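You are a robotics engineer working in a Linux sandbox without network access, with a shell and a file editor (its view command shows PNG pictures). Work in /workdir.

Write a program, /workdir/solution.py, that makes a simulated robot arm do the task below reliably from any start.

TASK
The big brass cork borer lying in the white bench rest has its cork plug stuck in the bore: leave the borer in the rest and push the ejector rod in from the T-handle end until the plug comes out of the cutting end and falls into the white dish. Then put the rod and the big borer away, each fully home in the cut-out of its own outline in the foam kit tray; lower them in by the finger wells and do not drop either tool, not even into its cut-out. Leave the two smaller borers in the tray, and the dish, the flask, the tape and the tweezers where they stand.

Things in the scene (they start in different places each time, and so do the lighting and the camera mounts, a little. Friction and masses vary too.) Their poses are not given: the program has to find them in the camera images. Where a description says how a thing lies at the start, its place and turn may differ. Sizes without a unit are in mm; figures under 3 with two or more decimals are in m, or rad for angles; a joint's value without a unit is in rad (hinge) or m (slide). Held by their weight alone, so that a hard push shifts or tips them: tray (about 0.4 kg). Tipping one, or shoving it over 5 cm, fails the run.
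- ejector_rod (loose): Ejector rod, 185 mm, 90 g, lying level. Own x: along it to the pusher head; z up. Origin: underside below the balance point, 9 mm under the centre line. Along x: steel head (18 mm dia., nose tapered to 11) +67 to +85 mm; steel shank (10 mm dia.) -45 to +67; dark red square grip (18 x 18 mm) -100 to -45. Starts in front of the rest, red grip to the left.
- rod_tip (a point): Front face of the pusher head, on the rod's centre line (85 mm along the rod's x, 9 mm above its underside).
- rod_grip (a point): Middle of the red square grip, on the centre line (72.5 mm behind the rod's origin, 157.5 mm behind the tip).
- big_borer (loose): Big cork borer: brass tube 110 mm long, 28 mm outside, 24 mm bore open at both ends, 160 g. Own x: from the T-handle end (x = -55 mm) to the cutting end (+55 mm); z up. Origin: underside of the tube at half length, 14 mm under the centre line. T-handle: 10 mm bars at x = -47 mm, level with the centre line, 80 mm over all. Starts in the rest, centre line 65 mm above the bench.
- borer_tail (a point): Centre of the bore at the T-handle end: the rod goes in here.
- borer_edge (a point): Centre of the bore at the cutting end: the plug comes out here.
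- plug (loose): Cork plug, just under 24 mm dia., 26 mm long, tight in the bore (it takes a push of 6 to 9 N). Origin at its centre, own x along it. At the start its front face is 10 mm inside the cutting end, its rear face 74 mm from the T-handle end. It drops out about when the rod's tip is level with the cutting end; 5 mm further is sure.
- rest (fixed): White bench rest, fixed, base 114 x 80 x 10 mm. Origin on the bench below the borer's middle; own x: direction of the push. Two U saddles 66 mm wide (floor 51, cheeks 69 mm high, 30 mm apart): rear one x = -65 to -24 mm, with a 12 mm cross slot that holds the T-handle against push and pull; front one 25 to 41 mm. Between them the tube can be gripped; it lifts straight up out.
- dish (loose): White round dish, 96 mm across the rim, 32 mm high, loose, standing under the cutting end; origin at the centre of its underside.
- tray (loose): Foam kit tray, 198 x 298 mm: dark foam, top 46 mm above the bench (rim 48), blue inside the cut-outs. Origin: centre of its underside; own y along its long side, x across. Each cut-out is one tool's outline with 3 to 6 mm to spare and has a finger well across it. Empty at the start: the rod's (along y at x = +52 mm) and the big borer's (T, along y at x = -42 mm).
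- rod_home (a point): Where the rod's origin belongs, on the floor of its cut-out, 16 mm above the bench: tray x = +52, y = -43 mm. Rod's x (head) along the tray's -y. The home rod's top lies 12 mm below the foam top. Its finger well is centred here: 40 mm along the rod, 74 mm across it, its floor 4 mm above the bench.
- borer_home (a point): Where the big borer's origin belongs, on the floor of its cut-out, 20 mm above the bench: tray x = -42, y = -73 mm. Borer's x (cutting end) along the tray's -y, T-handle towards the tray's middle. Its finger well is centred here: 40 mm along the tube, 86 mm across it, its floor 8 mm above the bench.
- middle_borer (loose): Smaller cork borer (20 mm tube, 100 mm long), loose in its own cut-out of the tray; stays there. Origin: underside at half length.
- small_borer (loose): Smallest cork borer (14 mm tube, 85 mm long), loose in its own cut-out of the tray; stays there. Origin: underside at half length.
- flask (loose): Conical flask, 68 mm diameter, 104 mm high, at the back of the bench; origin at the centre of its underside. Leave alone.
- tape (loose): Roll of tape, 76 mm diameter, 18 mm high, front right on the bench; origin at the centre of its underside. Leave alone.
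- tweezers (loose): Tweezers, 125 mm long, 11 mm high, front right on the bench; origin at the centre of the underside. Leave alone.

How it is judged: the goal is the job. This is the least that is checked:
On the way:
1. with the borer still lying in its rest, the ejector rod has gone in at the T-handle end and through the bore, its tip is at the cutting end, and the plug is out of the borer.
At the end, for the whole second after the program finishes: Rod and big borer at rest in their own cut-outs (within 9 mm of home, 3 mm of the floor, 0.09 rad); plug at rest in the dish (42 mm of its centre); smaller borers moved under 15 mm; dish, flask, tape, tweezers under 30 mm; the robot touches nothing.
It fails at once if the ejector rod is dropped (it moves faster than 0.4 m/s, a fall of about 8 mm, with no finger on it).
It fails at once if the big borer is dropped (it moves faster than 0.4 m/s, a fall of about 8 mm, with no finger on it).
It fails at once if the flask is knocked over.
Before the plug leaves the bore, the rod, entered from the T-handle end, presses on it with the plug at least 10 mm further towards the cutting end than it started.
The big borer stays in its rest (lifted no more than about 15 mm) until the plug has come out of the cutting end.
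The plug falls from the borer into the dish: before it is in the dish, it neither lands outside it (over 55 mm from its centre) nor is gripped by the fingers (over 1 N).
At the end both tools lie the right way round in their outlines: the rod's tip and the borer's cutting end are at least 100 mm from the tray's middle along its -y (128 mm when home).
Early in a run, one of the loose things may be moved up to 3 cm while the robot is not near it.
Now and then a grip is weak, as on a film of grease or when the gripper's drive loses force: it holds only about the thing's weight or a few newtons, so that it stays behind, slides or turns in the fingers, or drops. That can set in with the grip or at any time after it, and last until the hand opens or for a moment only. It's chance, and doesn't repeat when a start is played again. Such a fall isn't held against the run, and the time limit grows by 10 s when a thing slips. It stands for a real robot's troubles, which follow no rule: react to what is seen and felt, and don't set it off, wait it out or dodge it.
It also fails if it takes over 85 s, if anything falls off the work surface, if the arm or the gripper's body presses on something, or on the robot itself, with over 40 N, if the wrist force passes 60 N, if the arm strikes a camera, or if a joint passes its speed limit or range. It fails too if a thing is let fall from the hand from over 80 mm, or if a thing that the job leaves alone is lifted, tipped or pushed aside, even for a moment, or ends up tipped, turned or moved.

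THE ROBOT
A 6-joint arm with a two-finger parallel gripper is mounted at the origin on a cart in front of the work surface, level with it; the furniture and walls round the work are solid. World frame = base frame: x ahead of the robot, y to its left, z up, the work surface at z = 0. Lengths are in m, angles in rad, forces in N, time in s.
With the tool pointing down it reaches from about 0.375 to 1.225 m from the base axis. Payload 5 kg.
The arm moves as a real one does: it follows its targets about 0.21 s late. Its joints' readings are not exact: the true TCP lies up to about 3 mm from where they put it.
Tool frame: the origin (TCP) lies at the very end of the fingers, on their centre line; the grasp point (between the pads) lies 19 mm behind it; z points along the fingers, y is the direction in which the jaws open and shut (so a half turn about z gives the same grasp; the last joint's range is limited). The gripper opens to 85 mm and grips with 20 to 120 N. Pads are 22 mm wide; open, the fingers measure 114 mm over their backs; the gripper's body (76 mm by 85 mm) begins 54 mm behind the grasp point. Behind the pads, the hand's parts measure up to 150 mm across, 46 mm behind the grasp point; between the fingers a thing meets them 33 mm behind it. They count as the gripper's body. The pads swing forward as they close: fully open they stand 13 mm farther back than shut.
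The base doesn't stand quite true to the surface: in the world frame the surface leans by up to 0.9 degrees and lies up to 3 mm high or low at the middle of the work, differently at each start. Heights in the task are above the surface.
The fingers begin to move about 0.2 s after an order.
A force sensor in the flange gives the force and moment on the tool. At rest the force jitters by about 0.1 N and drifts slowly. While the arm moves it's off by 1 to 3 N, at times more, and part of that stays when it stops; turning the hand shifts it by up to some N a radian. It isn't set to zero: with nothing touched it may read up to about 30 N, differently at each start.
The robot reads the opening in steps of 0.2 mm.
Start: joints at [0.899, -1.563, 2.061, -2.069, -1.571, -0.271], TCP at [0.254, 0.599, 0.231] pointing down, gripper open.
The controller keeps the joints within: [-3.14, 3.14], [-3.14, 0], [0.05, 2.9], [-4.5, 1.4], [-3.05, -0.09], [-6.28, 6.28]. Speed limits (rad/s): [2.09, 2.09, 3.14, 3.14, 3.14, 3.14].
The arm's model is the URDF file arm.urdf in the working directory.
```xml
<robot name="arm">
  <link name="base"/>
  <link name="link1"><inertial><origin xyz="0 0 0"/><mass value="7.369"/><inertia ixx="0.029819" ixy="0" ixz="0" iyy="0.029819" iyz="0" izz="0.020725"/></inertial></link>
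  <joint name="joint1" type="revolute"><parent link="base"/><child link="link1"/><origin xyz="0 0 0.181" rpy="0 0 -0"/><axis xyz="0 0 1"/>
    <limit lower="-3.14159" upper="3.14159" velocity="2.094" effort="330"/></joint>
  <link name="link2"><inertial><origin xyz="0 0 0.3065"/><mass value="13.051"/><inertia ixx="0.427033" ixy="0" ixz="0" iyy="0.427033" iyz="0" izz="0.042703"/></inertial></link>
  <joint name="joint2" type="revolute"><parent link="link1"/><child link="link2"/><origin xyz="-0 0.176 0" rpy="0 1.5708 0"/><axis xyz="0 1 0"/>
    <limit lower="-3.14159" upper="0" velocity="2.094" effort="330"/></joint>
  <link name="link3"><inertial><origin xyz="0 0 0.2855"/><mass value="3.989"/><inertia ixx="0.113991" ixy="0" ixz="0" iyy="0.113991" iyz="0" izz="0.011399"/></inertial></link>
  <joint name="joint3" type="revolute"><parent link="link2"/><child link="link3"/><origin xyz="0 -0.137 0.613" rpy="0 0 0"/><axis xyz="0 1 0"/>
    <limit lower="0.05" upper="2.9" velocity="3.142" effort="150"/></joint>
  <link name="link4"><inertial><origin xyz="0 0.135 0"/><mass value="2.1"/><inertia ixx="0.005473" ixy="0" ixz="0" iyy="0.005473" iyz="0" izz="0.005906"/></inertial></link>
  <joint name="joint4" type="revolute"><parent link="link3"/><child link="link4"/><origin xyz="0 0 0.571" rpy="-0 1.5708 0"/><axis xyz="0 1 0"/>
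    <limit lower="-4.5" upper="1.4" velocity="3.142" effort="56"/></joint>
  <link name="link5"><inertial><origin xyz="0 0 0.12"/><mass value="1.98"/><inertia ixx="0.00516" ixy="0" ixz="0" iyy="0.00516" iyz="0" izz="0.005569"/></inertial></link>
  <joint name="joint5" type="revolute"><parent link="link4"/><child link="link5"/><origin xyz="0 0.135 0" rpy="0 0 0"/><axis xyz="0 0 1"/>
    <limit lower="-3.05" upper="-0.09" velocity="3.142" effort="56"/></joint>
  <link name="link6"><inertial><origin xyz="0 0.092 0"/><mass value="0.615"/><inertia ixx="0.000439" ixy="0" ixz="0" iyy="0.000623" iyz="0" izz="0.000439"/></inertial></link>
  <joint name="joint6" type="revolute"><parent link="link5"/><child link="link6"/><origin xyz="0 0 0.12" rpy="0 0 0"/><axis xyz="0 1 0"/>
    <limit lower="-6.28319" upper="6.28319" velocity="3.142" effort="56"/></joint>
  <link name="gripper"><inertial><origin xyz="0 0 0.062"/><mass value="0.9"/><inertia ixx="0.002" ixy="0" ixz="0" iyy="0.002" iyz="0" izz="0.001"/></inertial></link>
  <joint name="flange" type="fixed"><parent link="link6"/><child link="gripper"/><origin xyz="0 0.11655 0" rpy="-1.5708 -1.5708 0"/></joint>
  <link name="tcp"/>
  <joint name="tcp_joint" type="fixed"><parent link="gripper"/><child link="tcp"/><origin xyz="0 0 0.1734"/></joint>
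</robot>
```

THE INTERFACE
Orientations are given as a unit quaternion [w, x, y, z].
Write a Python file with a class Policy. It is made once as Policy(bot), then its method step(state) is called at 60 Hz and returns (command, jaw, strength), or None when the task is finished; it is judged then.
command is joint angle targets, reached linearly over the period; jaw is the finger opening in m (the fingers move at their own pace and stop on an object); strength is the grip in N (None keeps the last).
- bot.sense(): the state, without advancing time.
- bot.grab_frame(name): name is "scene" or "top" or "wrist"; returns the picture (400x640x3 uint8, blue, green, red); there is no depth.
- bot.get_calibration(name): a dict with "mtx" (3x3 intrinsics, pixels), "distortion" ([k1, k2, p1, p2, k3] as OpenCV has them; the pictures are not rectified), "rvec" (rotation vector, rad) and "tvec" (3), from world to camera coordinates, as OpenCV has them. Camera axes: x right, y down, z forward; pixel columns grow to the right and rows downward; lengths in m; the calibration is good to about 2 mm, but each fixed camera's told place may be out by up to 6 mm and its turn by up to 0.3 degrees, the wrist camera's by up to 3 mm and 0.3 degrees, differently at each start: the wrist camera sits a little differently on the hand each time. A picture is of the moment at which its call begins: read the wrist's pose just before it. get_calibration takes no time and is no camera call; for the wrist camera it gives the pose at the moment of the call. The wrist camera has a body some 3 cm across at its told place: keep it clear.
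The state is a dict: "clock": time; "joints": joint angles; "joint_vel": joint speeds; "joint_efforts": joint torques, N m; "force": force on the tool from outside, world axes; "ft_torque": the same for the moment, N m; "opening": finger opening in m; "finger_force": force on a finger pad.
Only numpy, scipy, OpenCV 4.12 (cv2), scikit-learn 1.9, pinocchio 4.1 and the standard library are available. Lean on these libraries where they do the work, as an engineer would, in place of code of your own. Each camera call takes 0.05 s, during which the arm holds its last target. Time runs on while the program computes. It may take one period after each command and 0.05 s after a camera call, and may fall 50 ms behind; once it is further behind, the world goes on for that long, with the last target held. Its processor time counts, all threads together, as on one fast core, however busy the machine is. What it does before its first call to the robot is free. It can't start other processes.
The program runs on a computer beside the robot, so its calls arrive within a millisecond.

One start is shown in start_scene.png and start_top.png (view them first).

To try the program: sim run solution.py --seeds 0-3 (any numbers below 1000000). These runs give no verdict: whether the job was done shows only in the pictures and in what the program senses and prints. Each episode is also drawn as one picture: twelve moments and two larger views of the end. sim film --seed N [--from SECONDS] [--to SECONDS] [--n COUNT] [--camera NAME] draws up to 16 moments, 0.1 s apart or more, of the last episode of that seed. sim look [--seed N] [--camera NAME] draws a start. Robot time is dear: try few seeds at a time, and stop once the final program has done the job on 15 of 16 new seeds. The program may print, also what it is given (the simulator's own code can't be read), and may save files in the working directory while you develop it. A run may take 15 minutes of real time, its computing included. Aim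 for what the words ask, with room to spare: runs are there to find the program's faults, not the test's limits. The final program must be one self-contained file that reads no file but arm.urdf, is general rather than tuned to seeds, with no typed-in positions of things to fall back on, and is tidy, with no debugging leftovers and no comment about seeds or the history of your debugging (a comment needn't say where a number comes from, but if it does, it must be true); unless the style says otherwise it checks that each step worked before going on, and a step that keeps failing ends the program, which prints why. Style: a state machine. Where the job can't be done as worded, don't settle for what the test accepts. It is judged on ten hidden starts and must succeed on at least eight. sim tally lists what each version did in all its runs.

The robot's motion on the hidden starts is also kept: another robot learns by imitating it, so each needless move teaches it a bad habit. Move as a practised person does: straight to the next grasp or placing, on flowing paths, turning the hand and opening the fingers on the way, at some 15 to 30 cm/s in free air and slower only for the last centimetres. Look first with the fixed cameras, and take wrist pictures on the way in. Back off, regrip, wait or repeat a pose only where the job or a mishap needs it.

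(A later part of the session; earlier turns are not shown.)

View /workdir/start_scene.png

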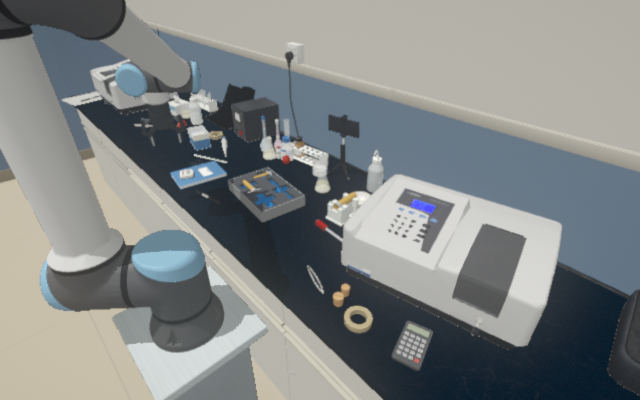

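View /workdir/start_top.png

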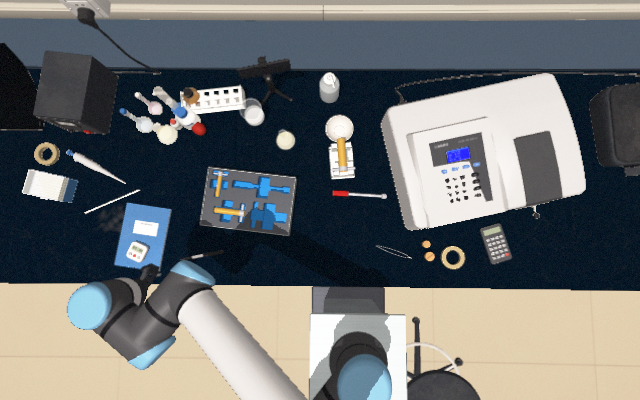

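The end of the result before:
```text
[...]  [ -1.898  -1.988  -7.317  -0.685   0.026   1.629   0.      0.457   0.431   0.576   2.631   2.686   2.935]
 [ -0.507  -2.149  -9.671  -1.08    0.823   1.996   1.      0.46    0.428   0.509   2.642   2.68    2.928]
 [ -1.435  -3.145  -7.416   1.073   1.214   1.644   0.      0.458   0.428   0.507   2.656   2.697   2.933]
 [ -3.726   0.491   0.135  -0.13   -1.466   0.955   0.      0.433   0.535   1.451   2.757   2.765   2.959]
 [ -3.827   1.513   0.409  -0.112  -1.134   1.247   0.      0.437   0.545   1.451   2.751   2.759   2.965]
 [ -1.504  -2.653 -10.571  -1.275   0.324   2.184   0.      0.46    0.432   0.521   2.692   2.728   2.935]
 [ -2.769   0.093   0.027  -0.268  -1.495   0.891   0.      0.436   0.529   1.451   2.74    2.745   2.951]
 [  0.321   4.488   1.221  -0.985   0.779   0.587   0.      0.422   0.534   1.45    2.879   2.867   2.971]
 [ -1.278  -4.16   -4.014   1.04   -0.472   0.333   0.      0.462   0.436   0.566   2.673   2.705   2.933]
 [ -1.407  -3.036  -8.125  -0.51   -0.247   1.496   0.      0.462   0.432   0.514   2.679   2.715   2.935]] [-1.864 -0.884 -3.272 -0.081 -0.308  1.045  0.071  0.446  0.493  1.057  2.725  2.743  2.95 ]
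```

```bash
cd /workdir; cat > /tmp/a.py <<'E'
import sys,time;sys.path.insert(0,'dev')
import common as C,pickle,glob
from p1 import *
import p1
from scipy.optimize import least_squares
np.set_printoptions(precision=3,suppress=True,linewidth=200)
log,pics=pickle.load(open('data/survey.pkl','rb'))
n,st,c,im=pics[15];v=View(im,c,C.fk(st['joints']));T=inverse(v.camera)@v.hand
px=np.array([(235,269.2),(249,269.2),(207.5,319),(225,319),(493,268.3),(478.3,268.3),(546,318),(528,318)])-.5
def f(p):
    x,i,o,t,r,dy=p
    P=np.array([(x,s*y+dy,z) for s in(-1,1) for z in (t,r) for y in (o,i)])*MM
    return (v.project(apply(T,P))-px).ravel()
r=least_squares(f,[11,43.7,50,-13,-46,0]);print(r.x,r.fun)
p1.PADS[:]=[r.x[0],r.x[1],r.x[2],r.x[3],r.x[4]+3]
ds=[pickle.load(open(f,'rb')) for f in sorted(glob.glob('data/start_*.pkl'))]
for it in range(5):
  res=[];ro=[]
  for d in ds:
    s=Scene();v=View(*d['wrist'],C.fk(d['st']['joints']));ok=s.calibrate(v);res.append(np.r_[s.mean[:6]*1e3,ok,np.sqrt(np.diag(s.covariance))[:6]*1e3])
    e,nn,o=find_edges(v,pad_edges(0),inverse(s.camera(v))@v.hand,3,330)
    ro.append([np.median(o[m]) for m in (abs(e[:,1]-PADS[1])<.01,e[:,2]==PADS[3],abs(e[:,1]-PADS[2])<.01,e[:,1]<0)]+[len(e)])
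  m=np.mean(res,0);print(PADS,m,np.nanmean(ro,0))
  if it==4:break
  w=(inverse(v.hand)@v.camera)[:3,:3]@m[:3];print(w)
  PADS[0]-=w[0];PADS[3]-=w[2];PADS[4]-=w[2]; rr=np.nanmean(ro,0);PADS[2]+=(rr[2]+rr[0])*.3
print(np.array(res),np.array(ro))
E
python /tmp/a.py
```

```text
[-47.238  87.396  97.825 104.905  37.648  15.63 ] [ 0.687 -0.489  0.391 -0.504 -0.703 -0.792 -0.119 -0.846 -0.252  0.63   0.642  0.592  0.006  0.786 -0.311  0.67 ]
[np.float64(-47.23755296969726), np.float64(87.39635270593023), np.float64(97.82547061497613), np.float64(104.9053200128947), np.float64(40.64767644466827)] [-2.504  2.802 -2.826 -2.813 -0.435  4.258  1.     0.699  0.625  0.777  2.303  2.299  2.736] [   nan -0.559 -0.387 -0.308 74.643]
[-1.952 -2.503 -3.468]
numpy/_core/fromnumeric.py:3860: RuntimeWarning: Mean of empty slice.
  return _methods._mean(a, axis=axis, dtype=dtype,
numpy/_core/_methods.py:144: RuntimeWarning: invalid value encountered in scalar divide
  ret = ret.dtype.type(ret / rcount)
/tmp/a.py:23: RuntimeWarning: Mean of empty slice
  m=np.mean(res,0);print(PADS,m,np.nanmean(ro,0))
/tmp/a.py:26: RuntimeWarning: Mean of empty slice
  PADS[0]-=w[0];PADS[3]-=w[2];PADS[4]-=w[2]; rr=np.nanmean(ro,0);PADS[2]+=(rr[2]+rr[0])*.3
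Traceback (most recent call last):
  File "/tmp/a.py", line 20, in <module>
    s=Scene();v=View(*d['wrist'],C.fk(d['st']['joints']));ok=s.calibrate(v);res.append(np.r_[s.mean[:6]*1e3,ok,np.sqrt(np.diag(s.covariance))[:6]*1e3])
                                                             ~~~~~~~~~~~^^^
  File "/workdir/dev/p1.py", line 390, in calibrate
    self.mean, self.covariance, edges = fit_edges(
                                        ~~~~~~~~~^
  File "/workdir/dev/p1.py", line 327, in fit_edges
    edges, normals, offsets = find_edges(view, outline(inverse(pose)[:3, 3] / MM),
                                               ~~~~~~~^^^^^^^^^^^^^^^^^^^^^^^^^^^
  File "/workdir/dev/p1.py", line 138, in pad_edges
    line((x, inner + 1, tip), (x, outer - 1, tip), STEEL, 0.7),
    ~~~~^^^^^^^^^^^^^^^^^^^^^^^^^^^^^^^^^^^^^^^^^^^^^^^^^^^^^^
  File "/workdir/dev/p1.py", line 81, in line
    points = np.linspace(start, end, int(length / spacing) + 2)
                                     ~~~^^^^^^^^^^^^^^^^^^
ValueError: cannot convert float NaN to integer
```

```bash
cd /workdir; sed -i 's/    x,i,o,t,r,dy=p/    x,i,o,t,r,dy=p;x=11/' /tmp/a.py; python /tmp/a.py 2>&1 | tail -50
```

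```text
numpy/_core/fromnumeric.py:3860: RuntimeWarning: Mean of empty slice.
  return _methods._mean(a, axis=axis, dtype=dtype,
numpy/_core/_methods.py:144: RuntimeWarning: invalid value encountered in scalar divide
  ret = ret.dtype.type(ret / rcount)
/tmp/a.py:23: RuntimeWarning: Mean of empty slice
  m=np.mean(res,0);print(PADS,m,np.nanmean(ro,0))
/tmp/a.py:26: RuntimeWarning: Mean of empty slice
  PADS[0]-=w[0];PADS[3]-=w[2];PADS[4]-=w[2]; rr=np.nanmean(ro,0);PADS[2]+=(rr[2]+rr[0])*.3
[ 11.     43.1    48.243 -21.262 -54.43    1.145] [ 0.687 -0.489  0.391 -0.504 -0.703 -0.792 -0.119 -0.846 -0.252  0.63   0.642  0.592  0.006  0.786 -0.311  0.67 ]
[np.float64(11.0), np.float64(43.09952279488647), np.float64(48.24264369404764), np.float64(-21.26215482291253), np.float64(-51.430259992928924)] [-0.734 -0.867 -1.958 -0.025  0.115  0.285  0.071  0.549  0.566  1.156  2.687  2.713  2.944] [ 1.046 -2.213  0.018 -0.364 29.214]
[ 1.355 -0.734 -1.658]
[np.float64(9.644904493171726), np.float64(43.09952279488647), np.float64(48.56193819489294), np.float64(-19.604459803784536), np.float64(-49.77256497380093)] [-0.862 -0.97  -3.434 -0.179  0.309  0.725  0.     0.521  0.49   1.177  2.692  2.713  2.948] [ 1.351 -2.399  0.146 -0.518 28.071]
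[ 1.846 -0.862 -3.054]
[np.float64(7.798842755011393), np.float64(43.09952279488647), np.float64(49.01114470789063), np.float64(-16.550274042221165), np.float64(-46.718379212237565)] [-1.316 -0.794 -6.456 -0.851  0.638  1.769  0.     0.456  0.45   0.762  2.696  2.716  2.938] [   nan -2.051 -0.149 -0.753 29.929]
[ 2.478 -1.316 -6.014]
Traceback (most recent call last):
  File "/tmp/a.py", line 20, in <module>
    s=Scene();v=View(*d['wrist'],C.fk(d['st']['joints']));ok=s.calibrate(v);res.append(np.r_[s.mean[:6]*1e3,ok,np.sqrt(np.diag(s.covariance))[:6]*1e3])
                                                             ~~~~~~~~~~~^^^
  File "/workdir/dev/p1.py", line 390, in calibrate
    self.mean, self.covariance, edges = fit_edges(
                                        ~~~~~~~~~^
  File "/workdir/dev/p1.py", line 327, in fit_edges
    edges, normals, offsets = find_edges(view, outline(inverse(pose)[:3, 3] / MM),
                                               ~~~~~~~^^^^^^^^^^^^^^^^^^^^^^^^^^^
  File "/workdir/dev/p1.py", line 138, in pad_edges
    line((x, inner + 1, tip), (x, outer - 1, tip), STEEL, 0.7),
    ~~~~^^^^^^^^^^^^^^^^^^^^^^^^^^^^^^^^^^^^^^^^^^^^^^^^^^^^^^
  File "/workdir/dev/p1.py", line 81, in line
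    points = np.linspace(start, end, int(length / spacing) + 2)
                                     ~~~^^^^^^^^^^^^^^^^^^
ValueError: cannot convert float NaN to integer
```

```bash
cd /workdir; python - <<'E'
s=open('dev/p1.py').read()
a=s.index("        line((x, inner, root), (x, inner, tip - 2)");b=s.index("PADS = [")
s=s[:a]+"""        line((x, inner, tip - 2), (x, inner, root), STEEL, 1.5),
        line((x, outer - 1, tip), (x, inner + 1, tip), STEEL, 0.5),
        line((x, outer, root), (x, outer, tip - 2), STEEL, 1.5),
        line((x, -inner, root), (x, -inner, tip - 2), STEEL, 1.5)])
"""+s[b:]
s=s.replace("self.mean, self.covariance, last_row=330)","self.mean, self.covariance, (12, 5, 3), last_row=330)")
open('dev/p1.py','w').write(s)
E
sed -i 's/x=11$/x=9/; s/PADS\[:\]=\[r.x\[0\]/PADS[:]=[9/' /tmp/a.py; python /tmp/a.py 2>&1 | tail -50
```

```text
[ 11.     44.621  49.945 -16.929 -51.268   1.642] [ 0.687 -0.489  0.391 -0.504 -0.703 -0.792 -0.119 -0.846 -0.252  0.63   0.642  0.592  0.006  0.786 -0.311  0.67 ]
[9, np.float64(44.62077202630629), np.float64(49.945425514785924), np.float64(-16.92928527708266), np.float64(-48.26810630231873)] [-0.562  1.244  0.887 -0.425 -0.352 -0.007  1.     0.384  0.365  0.355  2.303  2.25   2.876] [-0.181 -0.133 -0.093 -0.137 70.857]
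[-1.434 -0.562  0.525]
[np.float64(10.434345891420827), np.float64(44.62077202630629), np.float64(49.863427342212766), np.float64(-17.45450781648314), np.float64(-48.79332884171921)] [-0.565  0.039  0.178 -0.183 -0.282 -0.001  1.     0.38   0.363  0.354  2.3    2.248  2.878] [-0.072 -0.083 -0.047 -0.041 70.929]
[-0.085 -0.565  0.161]
[np.float64(10.518866193036278), np.float64(44.62077202630629), np.float64(49.827744098660816), np.float64(-17.61595819134446), np.float64(-48.954779216580526)] [-0.562 -0.005  0.083 -0.191 -0.263  0.044  1.     0.38   0.363  0.354  2.3    2.248  2.878] [-0.039 -0.047 -0.018 -0.011 70.929]
[-0.017 -0.562  0.081]
[np.float64(10.535671902731586), np.float64(44.62077202630629), np.float64(49.8105852169399), np.float64(-17.69694036437349), np.float64(-49.035761389609554)] [-0.56  -0.004  0.039 -0.204 -0.267  0.067  1.     0.38   0.363  0.354  2.299  2.247  2.878] [-0.024 -0.032 -0.001  0.005 70.857]
[-0.006 -0.56   0.039]
[np.float64(10.54216937827223), np.float64(44.62077202630629), np.float64(49.803189172819856), np.float64(-17.735765762258666), np.float64(-49.07458678749473)] [-0.56   0.     0.017 -0.19  -0.256  0.08   1.     0.38   0.363  0.354  2.299  2.247  2.878] [-0.024 -0.021  0.008  0.012 70.857]
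[[-1.684 -0.988  0.02   1.161  0.9    0.624  1.     0.378  0.363  0.347  2.31   2.245  2.881]
 [ 1.247 -0.572 -0.147  0.513  1.173 -0.263  1.     0.38   0.362  0.356  2.304  2.235  2.875]
 [-0.761 -1.695 -0.883 -0.479 -1.003 -0.245  1.     0.377  0.364  0.349  2.321  2.238  2.88 ]
 [-0.823  0.531  0.914  0.722  0.968  0.362  1.     0.38   0.361  0.353  2.285  2.242  2.877]
 [-1.095  2.546 -0.529 -1.241 -0.78   0.706  1.     0.383  0.362  0.361  2.277  2.261  2.876]
 [-0.579  1.625 -1.973 -0.935  0.137  0.965  1.     0.382  0.364  0.361  2.296  2.259  2.877]
 [-1.543  0.084  1.761  1.181  0.243  0.275  1.     0.378  0.36   0.348  2.28   2.236  2.878]
 [ 0.674 -0.436  0.512  0.238 -1.004 -0.807  1.     0.38   0.361  0.354  2.3    2.237  2.875]
 [ 0.282  0.435  0.397  0.083 -0.223 -0.162  1.     0.381  0.362  0.357  2.295  2.249  2.876]
 [-1.622  0.016  0.851 -1.814 -0.477  0.259  1.     0.381  0.365  0.354  2.31   2.285  2.882]
 [ 1.134 -0.783 -2.072 -0.779  0.946  0.095  1.     0.38   0.364  0.358  2.323  2.243  2.876]
 [-0.932 -1.48  -1.636  0.352 -2.951 -0.55   1.     0.379  0.366  0.352  2.333  2.259  2.882]
 [-0.403  0.913  1.75  -0.277  0.136 -0.07   1.     0.38   0.359  0.354  2.269  2.236  2.875]
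 [-1.737 -0.192  1.273 -1.377 -1.653 -0.072  1.     0.378  0.362  0.348  2.288  2.239  2.879]] [[ 0.051 -0.017  0.017  0.073 71.   ]
 [ 0.012 -0.067 -0.054 -0.037 71.   ]
 [-0.015 -0.073 -0.043  0.041 71.   ]
 [-0.07  -0.059 -0.018 -0.051 71.   ]
 [-0.113  0.066  0.06  -0.039 71.   ]
 [-0.017  0.117  0.074  0.022 71.   ]
 [-0.063 -0.065  0.034 -0.016 71.   ]
 [-0.029 -0.075 -0.018 -0.031 71.   ]
 [ 0.013  0.01   0.014  0.013 71.   ]
 [-0.107 -0.053  0.043 -0.022 69.   ]
 [ 0.073  0.015 -0.048  0.024 71.   ]
 [ 0.003 -0.012 -0.051  0.143 71.   ]
 [-0.062 -0.094  0.    -0.06  71.   ]
 [-0.011  0.01   0.109  0.1   71.   ]]
```

```bash
cd /workdir; sed -i 's/^PADS = .*/PADS = [10.5, 44.6, 49.8, -17.7, -49]/' dev/p1.py; cat > /tmp/b.py <<'E'
import sys,time;sys.path.insert(0,'dev')
import common as C,pickle,glob
from p1 import *
import p1
np.set_printoptions(precision=2,suppress=True,linewidth=220)
log,pics=pickle.load(open('data/survey.pkl','rb'))
V=[View(im,c,C.fk(st['joints']) if n=='wrist' else None) for n,st,c,im in pics]
def run(idx,pads=True,verbose=True):
    s=Scene();s.middle=np.array([.56,.2,0])
    for p,(x,y,a,z) in {TRAY:(.559,.422,-.04,0),ROD:(.531,.138,-1.662,0),BORER:(.64,.033,.1,.051)}.items(): s.put(p,frame((x,y,z),(0,0,a)))
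    if pads:s.calibrate(V[1])
    seen=set()
    for i in idx:
        v=V[i]
        for p in (TRAY,ROD,BORER):
            t=time.process_time()
            sc,(x,y,a)=match(v,p,inverse(s.camera(v))@s.pose(p),.04,np.linspace(-.1,.1,5),.002);t1=time.process_time()-t
            if sc>.45 and p not in seen:
                s.put(p,s.pose(p)@frame((x,y,0),(0,0,a)));seen.add(p)
            t=time.process_time();ok=p in seen and s.refine(v,p)
            if verbose and(ok or sc>.3):print(i,p.name,'%.2f'%sc,np.r_[x,y]*1e3,ok,'%.3f %.3f'%(t1,time.process_time()-t),s.pose(p)[:3,3]*1e3,'%.3f'%heading(s.pose(p)),s.mean[:9]*1e3)
    print(s.mean[:9]*1e3,np.sqrt(np.diag(s.covariance))[:9]*1e3,'touch 2.57 1.75 0.30:',apply(s.bench(),[(.42,.25,0),(.62,.17,0),(.45,-.03,0)])[:,2]*1e3,s.pose(BORER)[:3,3]*1e3)
    return s
s=run(range(4,22));run(range(4,22),False,False)
import collections
for p in (TRAY,ROD,BORER):
  g=collections.defaultdict(list)
  for i in range(5,22):
    v=V[i];T=inverse(s.camera(v))@s.pose(p)
    e,n,o=find_edges(v,p.edges(inverse(T)[:3,3]/MM),T,5,None)
    d=apply(T,e[:,:3]*MM)[:,2]/.354
    for r,oo in zip(e,o*d):
        if p is TRAY: k=(('x',r[0],round(r[4])) if abs(r[4])>.5 else ('y',r[1],round(r[3])))+(r[2],)
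        else: k=(int(r[6]),'side',round(r[3]),r[0]>68) if abs(r[3])>.9 else (int(r[6]),'end',r[0])
        g[k].append(oo)
  for k in sorted(g): print(p.name,*k,len(g[k]),'%.2f %.2f'%(np.median(g[k]),np.std(g[k])))
E
python /tmp/b.py
```

```text
7 tray 0.43 [-6. -6.] False 0.048 0.000 [559. 422.   0.] -0.040 [-1.68 -0.92  0.07  1.34  0.84  0.58  0.    0.    0.  ]
8 tray 0.45 [-8. -6.] False 0.048 0.000 [559. 422.   0.] -0.040 [-1.68 -0.92  0.07  1.34  0.84  0.58  0.    0.    0.  ]
9 tray 0.48 [-8. -4.] True 0.048 0.006 [552.39 419.95   2.56] -0.030 [-1.78 -0.98  0.15  0.99  1.76  0.8   0.07 11.4  -1.61]
10 tray 0.48 [-2. -2.] True 0.047 0.007 [552.39 420.03   2.56] -0.030 [-1.77 -0.97  0.14  1.06  1.77  0.86 -0.04 11.87 -1.73]
10 rod 0.33 [16. -2.] False 0.066 0.000 [531.   138.    -0.83] -1.662 [-1.77 -0.97  0.14  1.06  1.77  0.86 -0.04 11.87 -1.73]
11 tray 0.32 [ 0. -4.] True 0.048 0.006 [553.1  420.04   2.46] -0.031 [-1.92 -0.71 -0.    4.19  3.03  1.44  0.16 10.68 -7.74]
11 rod 0.56 [18. -2.] True 0.066 0.007 [527.18 117.35  -1.84] -1.661 [ -1.89  -0.57  -0.09   5.24   2.76   1.23  -0.35  12.74 -10.69]
12 rod 0.70 [-2.  0.] True 0.066 0.008 [528.24 118.16  -1.46] -1.659 [ -1.82  -0.22  -0.46   7.98   0.89  -0.17   0.01  13.4  -12.7 ]
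13 rod 0.74 [-2.  0.] True 0.066 0.007 [528.74 118.49  -1.36] -1.658 [ -1.8   -0.07  -0.64   8.89  -0.37  -1.21   0.14  13.8  -14.22]
14 rod 0.75 [-2.  0.] True 0.067 0.008 [528.97 118.61  -1.41] -1.657 [ -1.81   0.    -0.73   9.34  -0.92  -1.77   0.15  13.94 -15.79]
15 rod 0.28 [-2. -2.] True 0.065 0.007 [527.92 118.46  -1.02] -1.663 [ -1.42  -0.26  -0.38   9.7   -0.75   4.8    0.26  11.29 -15.13]
15 borer 0.90 [-2.  0.] True 0.023 0.006 [635.62  32.74  51.96] 0.077 [ -1.7   -0.31  -0.22   9.19   1.26   5.19   0.79   7.51 -17.26]
16 borer 0.70 [0. 2.] True 0.023 0.006 [635.31  33.42  51.79] 0.079 [ -1.69  -0.44  -0.     7.12   2.33   4.83   0.91   7.03 -13.13]
17 borer 0.71 [0. 0.] True 0.023 0.006 [635.55  33.67  51.69] 0.081 [ -1.78  -0.4    0.01   6.46   2.33   3.9    0.95   7.25 -11.77]
18 borer 0.80 [-4.  0.] True 0.023 0.007 [635.28  33.64  52.31] 0.083 [-2.02 -0.52  0.09  5.28  3.47  3.11  1.36  5.32 -9.34]
19 rod 0.61 [-2.  0.] True 0.066 0.008 [528.07 119.37   1.23] -1.658 [-1.98 -0.88  0.15  3.21  3.1   2.83  1.59  4.86 -7.45]
20 rod 0.63 [0. 0.] True 0.068 0.009 [528.2  119.43   1.24] -1.658 [-1.87 -0.98  0.13  2.86  2.52  2.88  1.6   4.67 -7.95]
21 rod 0.41 [-2.  0.] True 0.068 0.008 [528.46 119.97   1.65] -1.657 [-1.78 -1.8   0.26 -1.69  1.66  2.62  1.76  4.28 -5.42]
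[-1.78 -1.8   0.26 -1.69  1.66  2.62  1.76  4.28 -5.42] [0.21 0.23 0.26 1.09 0.97 1.13 0.34 1.11 2.48] touch 2.57 1.75 0.30: [1.21 1.96 0.18] [635.3   33.82  52.48]
[-1.66  0.49  0.5  10.15  3.15  3.27  1.41  6.28 -5.14] [0.25 0.46 1.3  1.25 0.94 1.09 1.35 1.02 1.91] touch 2.57 1.75 0.30: [ 1.01  1.53 -0.6 ] [634.89  33.48  51.99]
tray x -87.0 -1 35.0 9 0.58 0.45
tray x -85.0 -1 35.0 1 2.56 0.00
tray x -59.5 -1 35.0 6 1.05 0.08
tray x -24.5 1 46.0 6 -0.60 0.07
tray x 1.0 1 46.0 18 0.17 0.05
tray x 3.0 1 35.0 11 -1.66 0.79
tray x 3.0 1 46.0 8 -1.78 0.04
tray x 15.0 -1 35.0 20 0.42 0.04
tray x 15.0 -1 46.0 17 0.19 0.14
tray x 39.0 -1 35.0 38 0.19 0.30
tray x 39.0 -1 46.0 52 -0.19 0.29
tray x 43.0 -1 35.0 33 -0.42 0.05
tray x 43.0 -1 46.0 7 -0.57 0.29
tray x 61.0 1 35.0 8 -0.69 0.03
tray x 61.0 1 46.0 33 -0.32 0.06
tray x 65.0 1 35.0 53 -0.16 0.17
tray x 65.0 1 46.0 42 0.15 0.45
tray x 89.0 1 35.0 47 0.00 0.19
tray y -134.0 1 35.0 18 -0.34 0.19
tray y -134.0 1 46.0 3 -1.59 0.05
tray y -93.0 1 35.0 3 0.69 0.06
tray y -63.0 1 35.0 20 0.40 0.10
tray y -63.0 1 46.0 10 -0.32 0.17
tray y -53.0 -1 46.0 20 -2.11 0.15
tray y -35.0 1 35.0 30 1.17 0.20
tray y -35.0 1 46.0 2 -0.28 0.09
tray y -23.0 -1 35.0 27 -0.05 0.29
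tray y -23.0 -1 46.0 29 -1.43 0.14
tray y -17.0 -1 35.0 2 -0.42 0.11
tray y -17.0 -1 46.0 30 -2.30 0.21
tray y -12.0 -1 46.0 24 -1.66 0.18
tray y 63.0 -1 35.0 24 -1.04 0.88
tray y 63.0 -1 46.0 11 -2.31 0.43
rod 0 end -98.0 52 -0.96 1.20
rod 0 end -47.0 64 -0.82 0.55
rod 0 side -1 False 140 -0.11 0.36
rod 0 side 1 False 101 -0.03 0.11
rod 3 end 85.0 7 -0.08 0.13
rod 3 side -1 False 212 0.12 0.30
rod 3 side -1 True 10 -0.52 0.22
rod 3 side 1 False 210 0.06 0.18
rod 3 side 1 True 8 0.01 0.18
borer 1 end -39.5 14 0.01 0.06
borer 1 end 55.0 14 0.04 0.05
borer 1 side -1 False 107 -0.21 0.19
borer 1 side 1 False 105 -0.18 0.23
```

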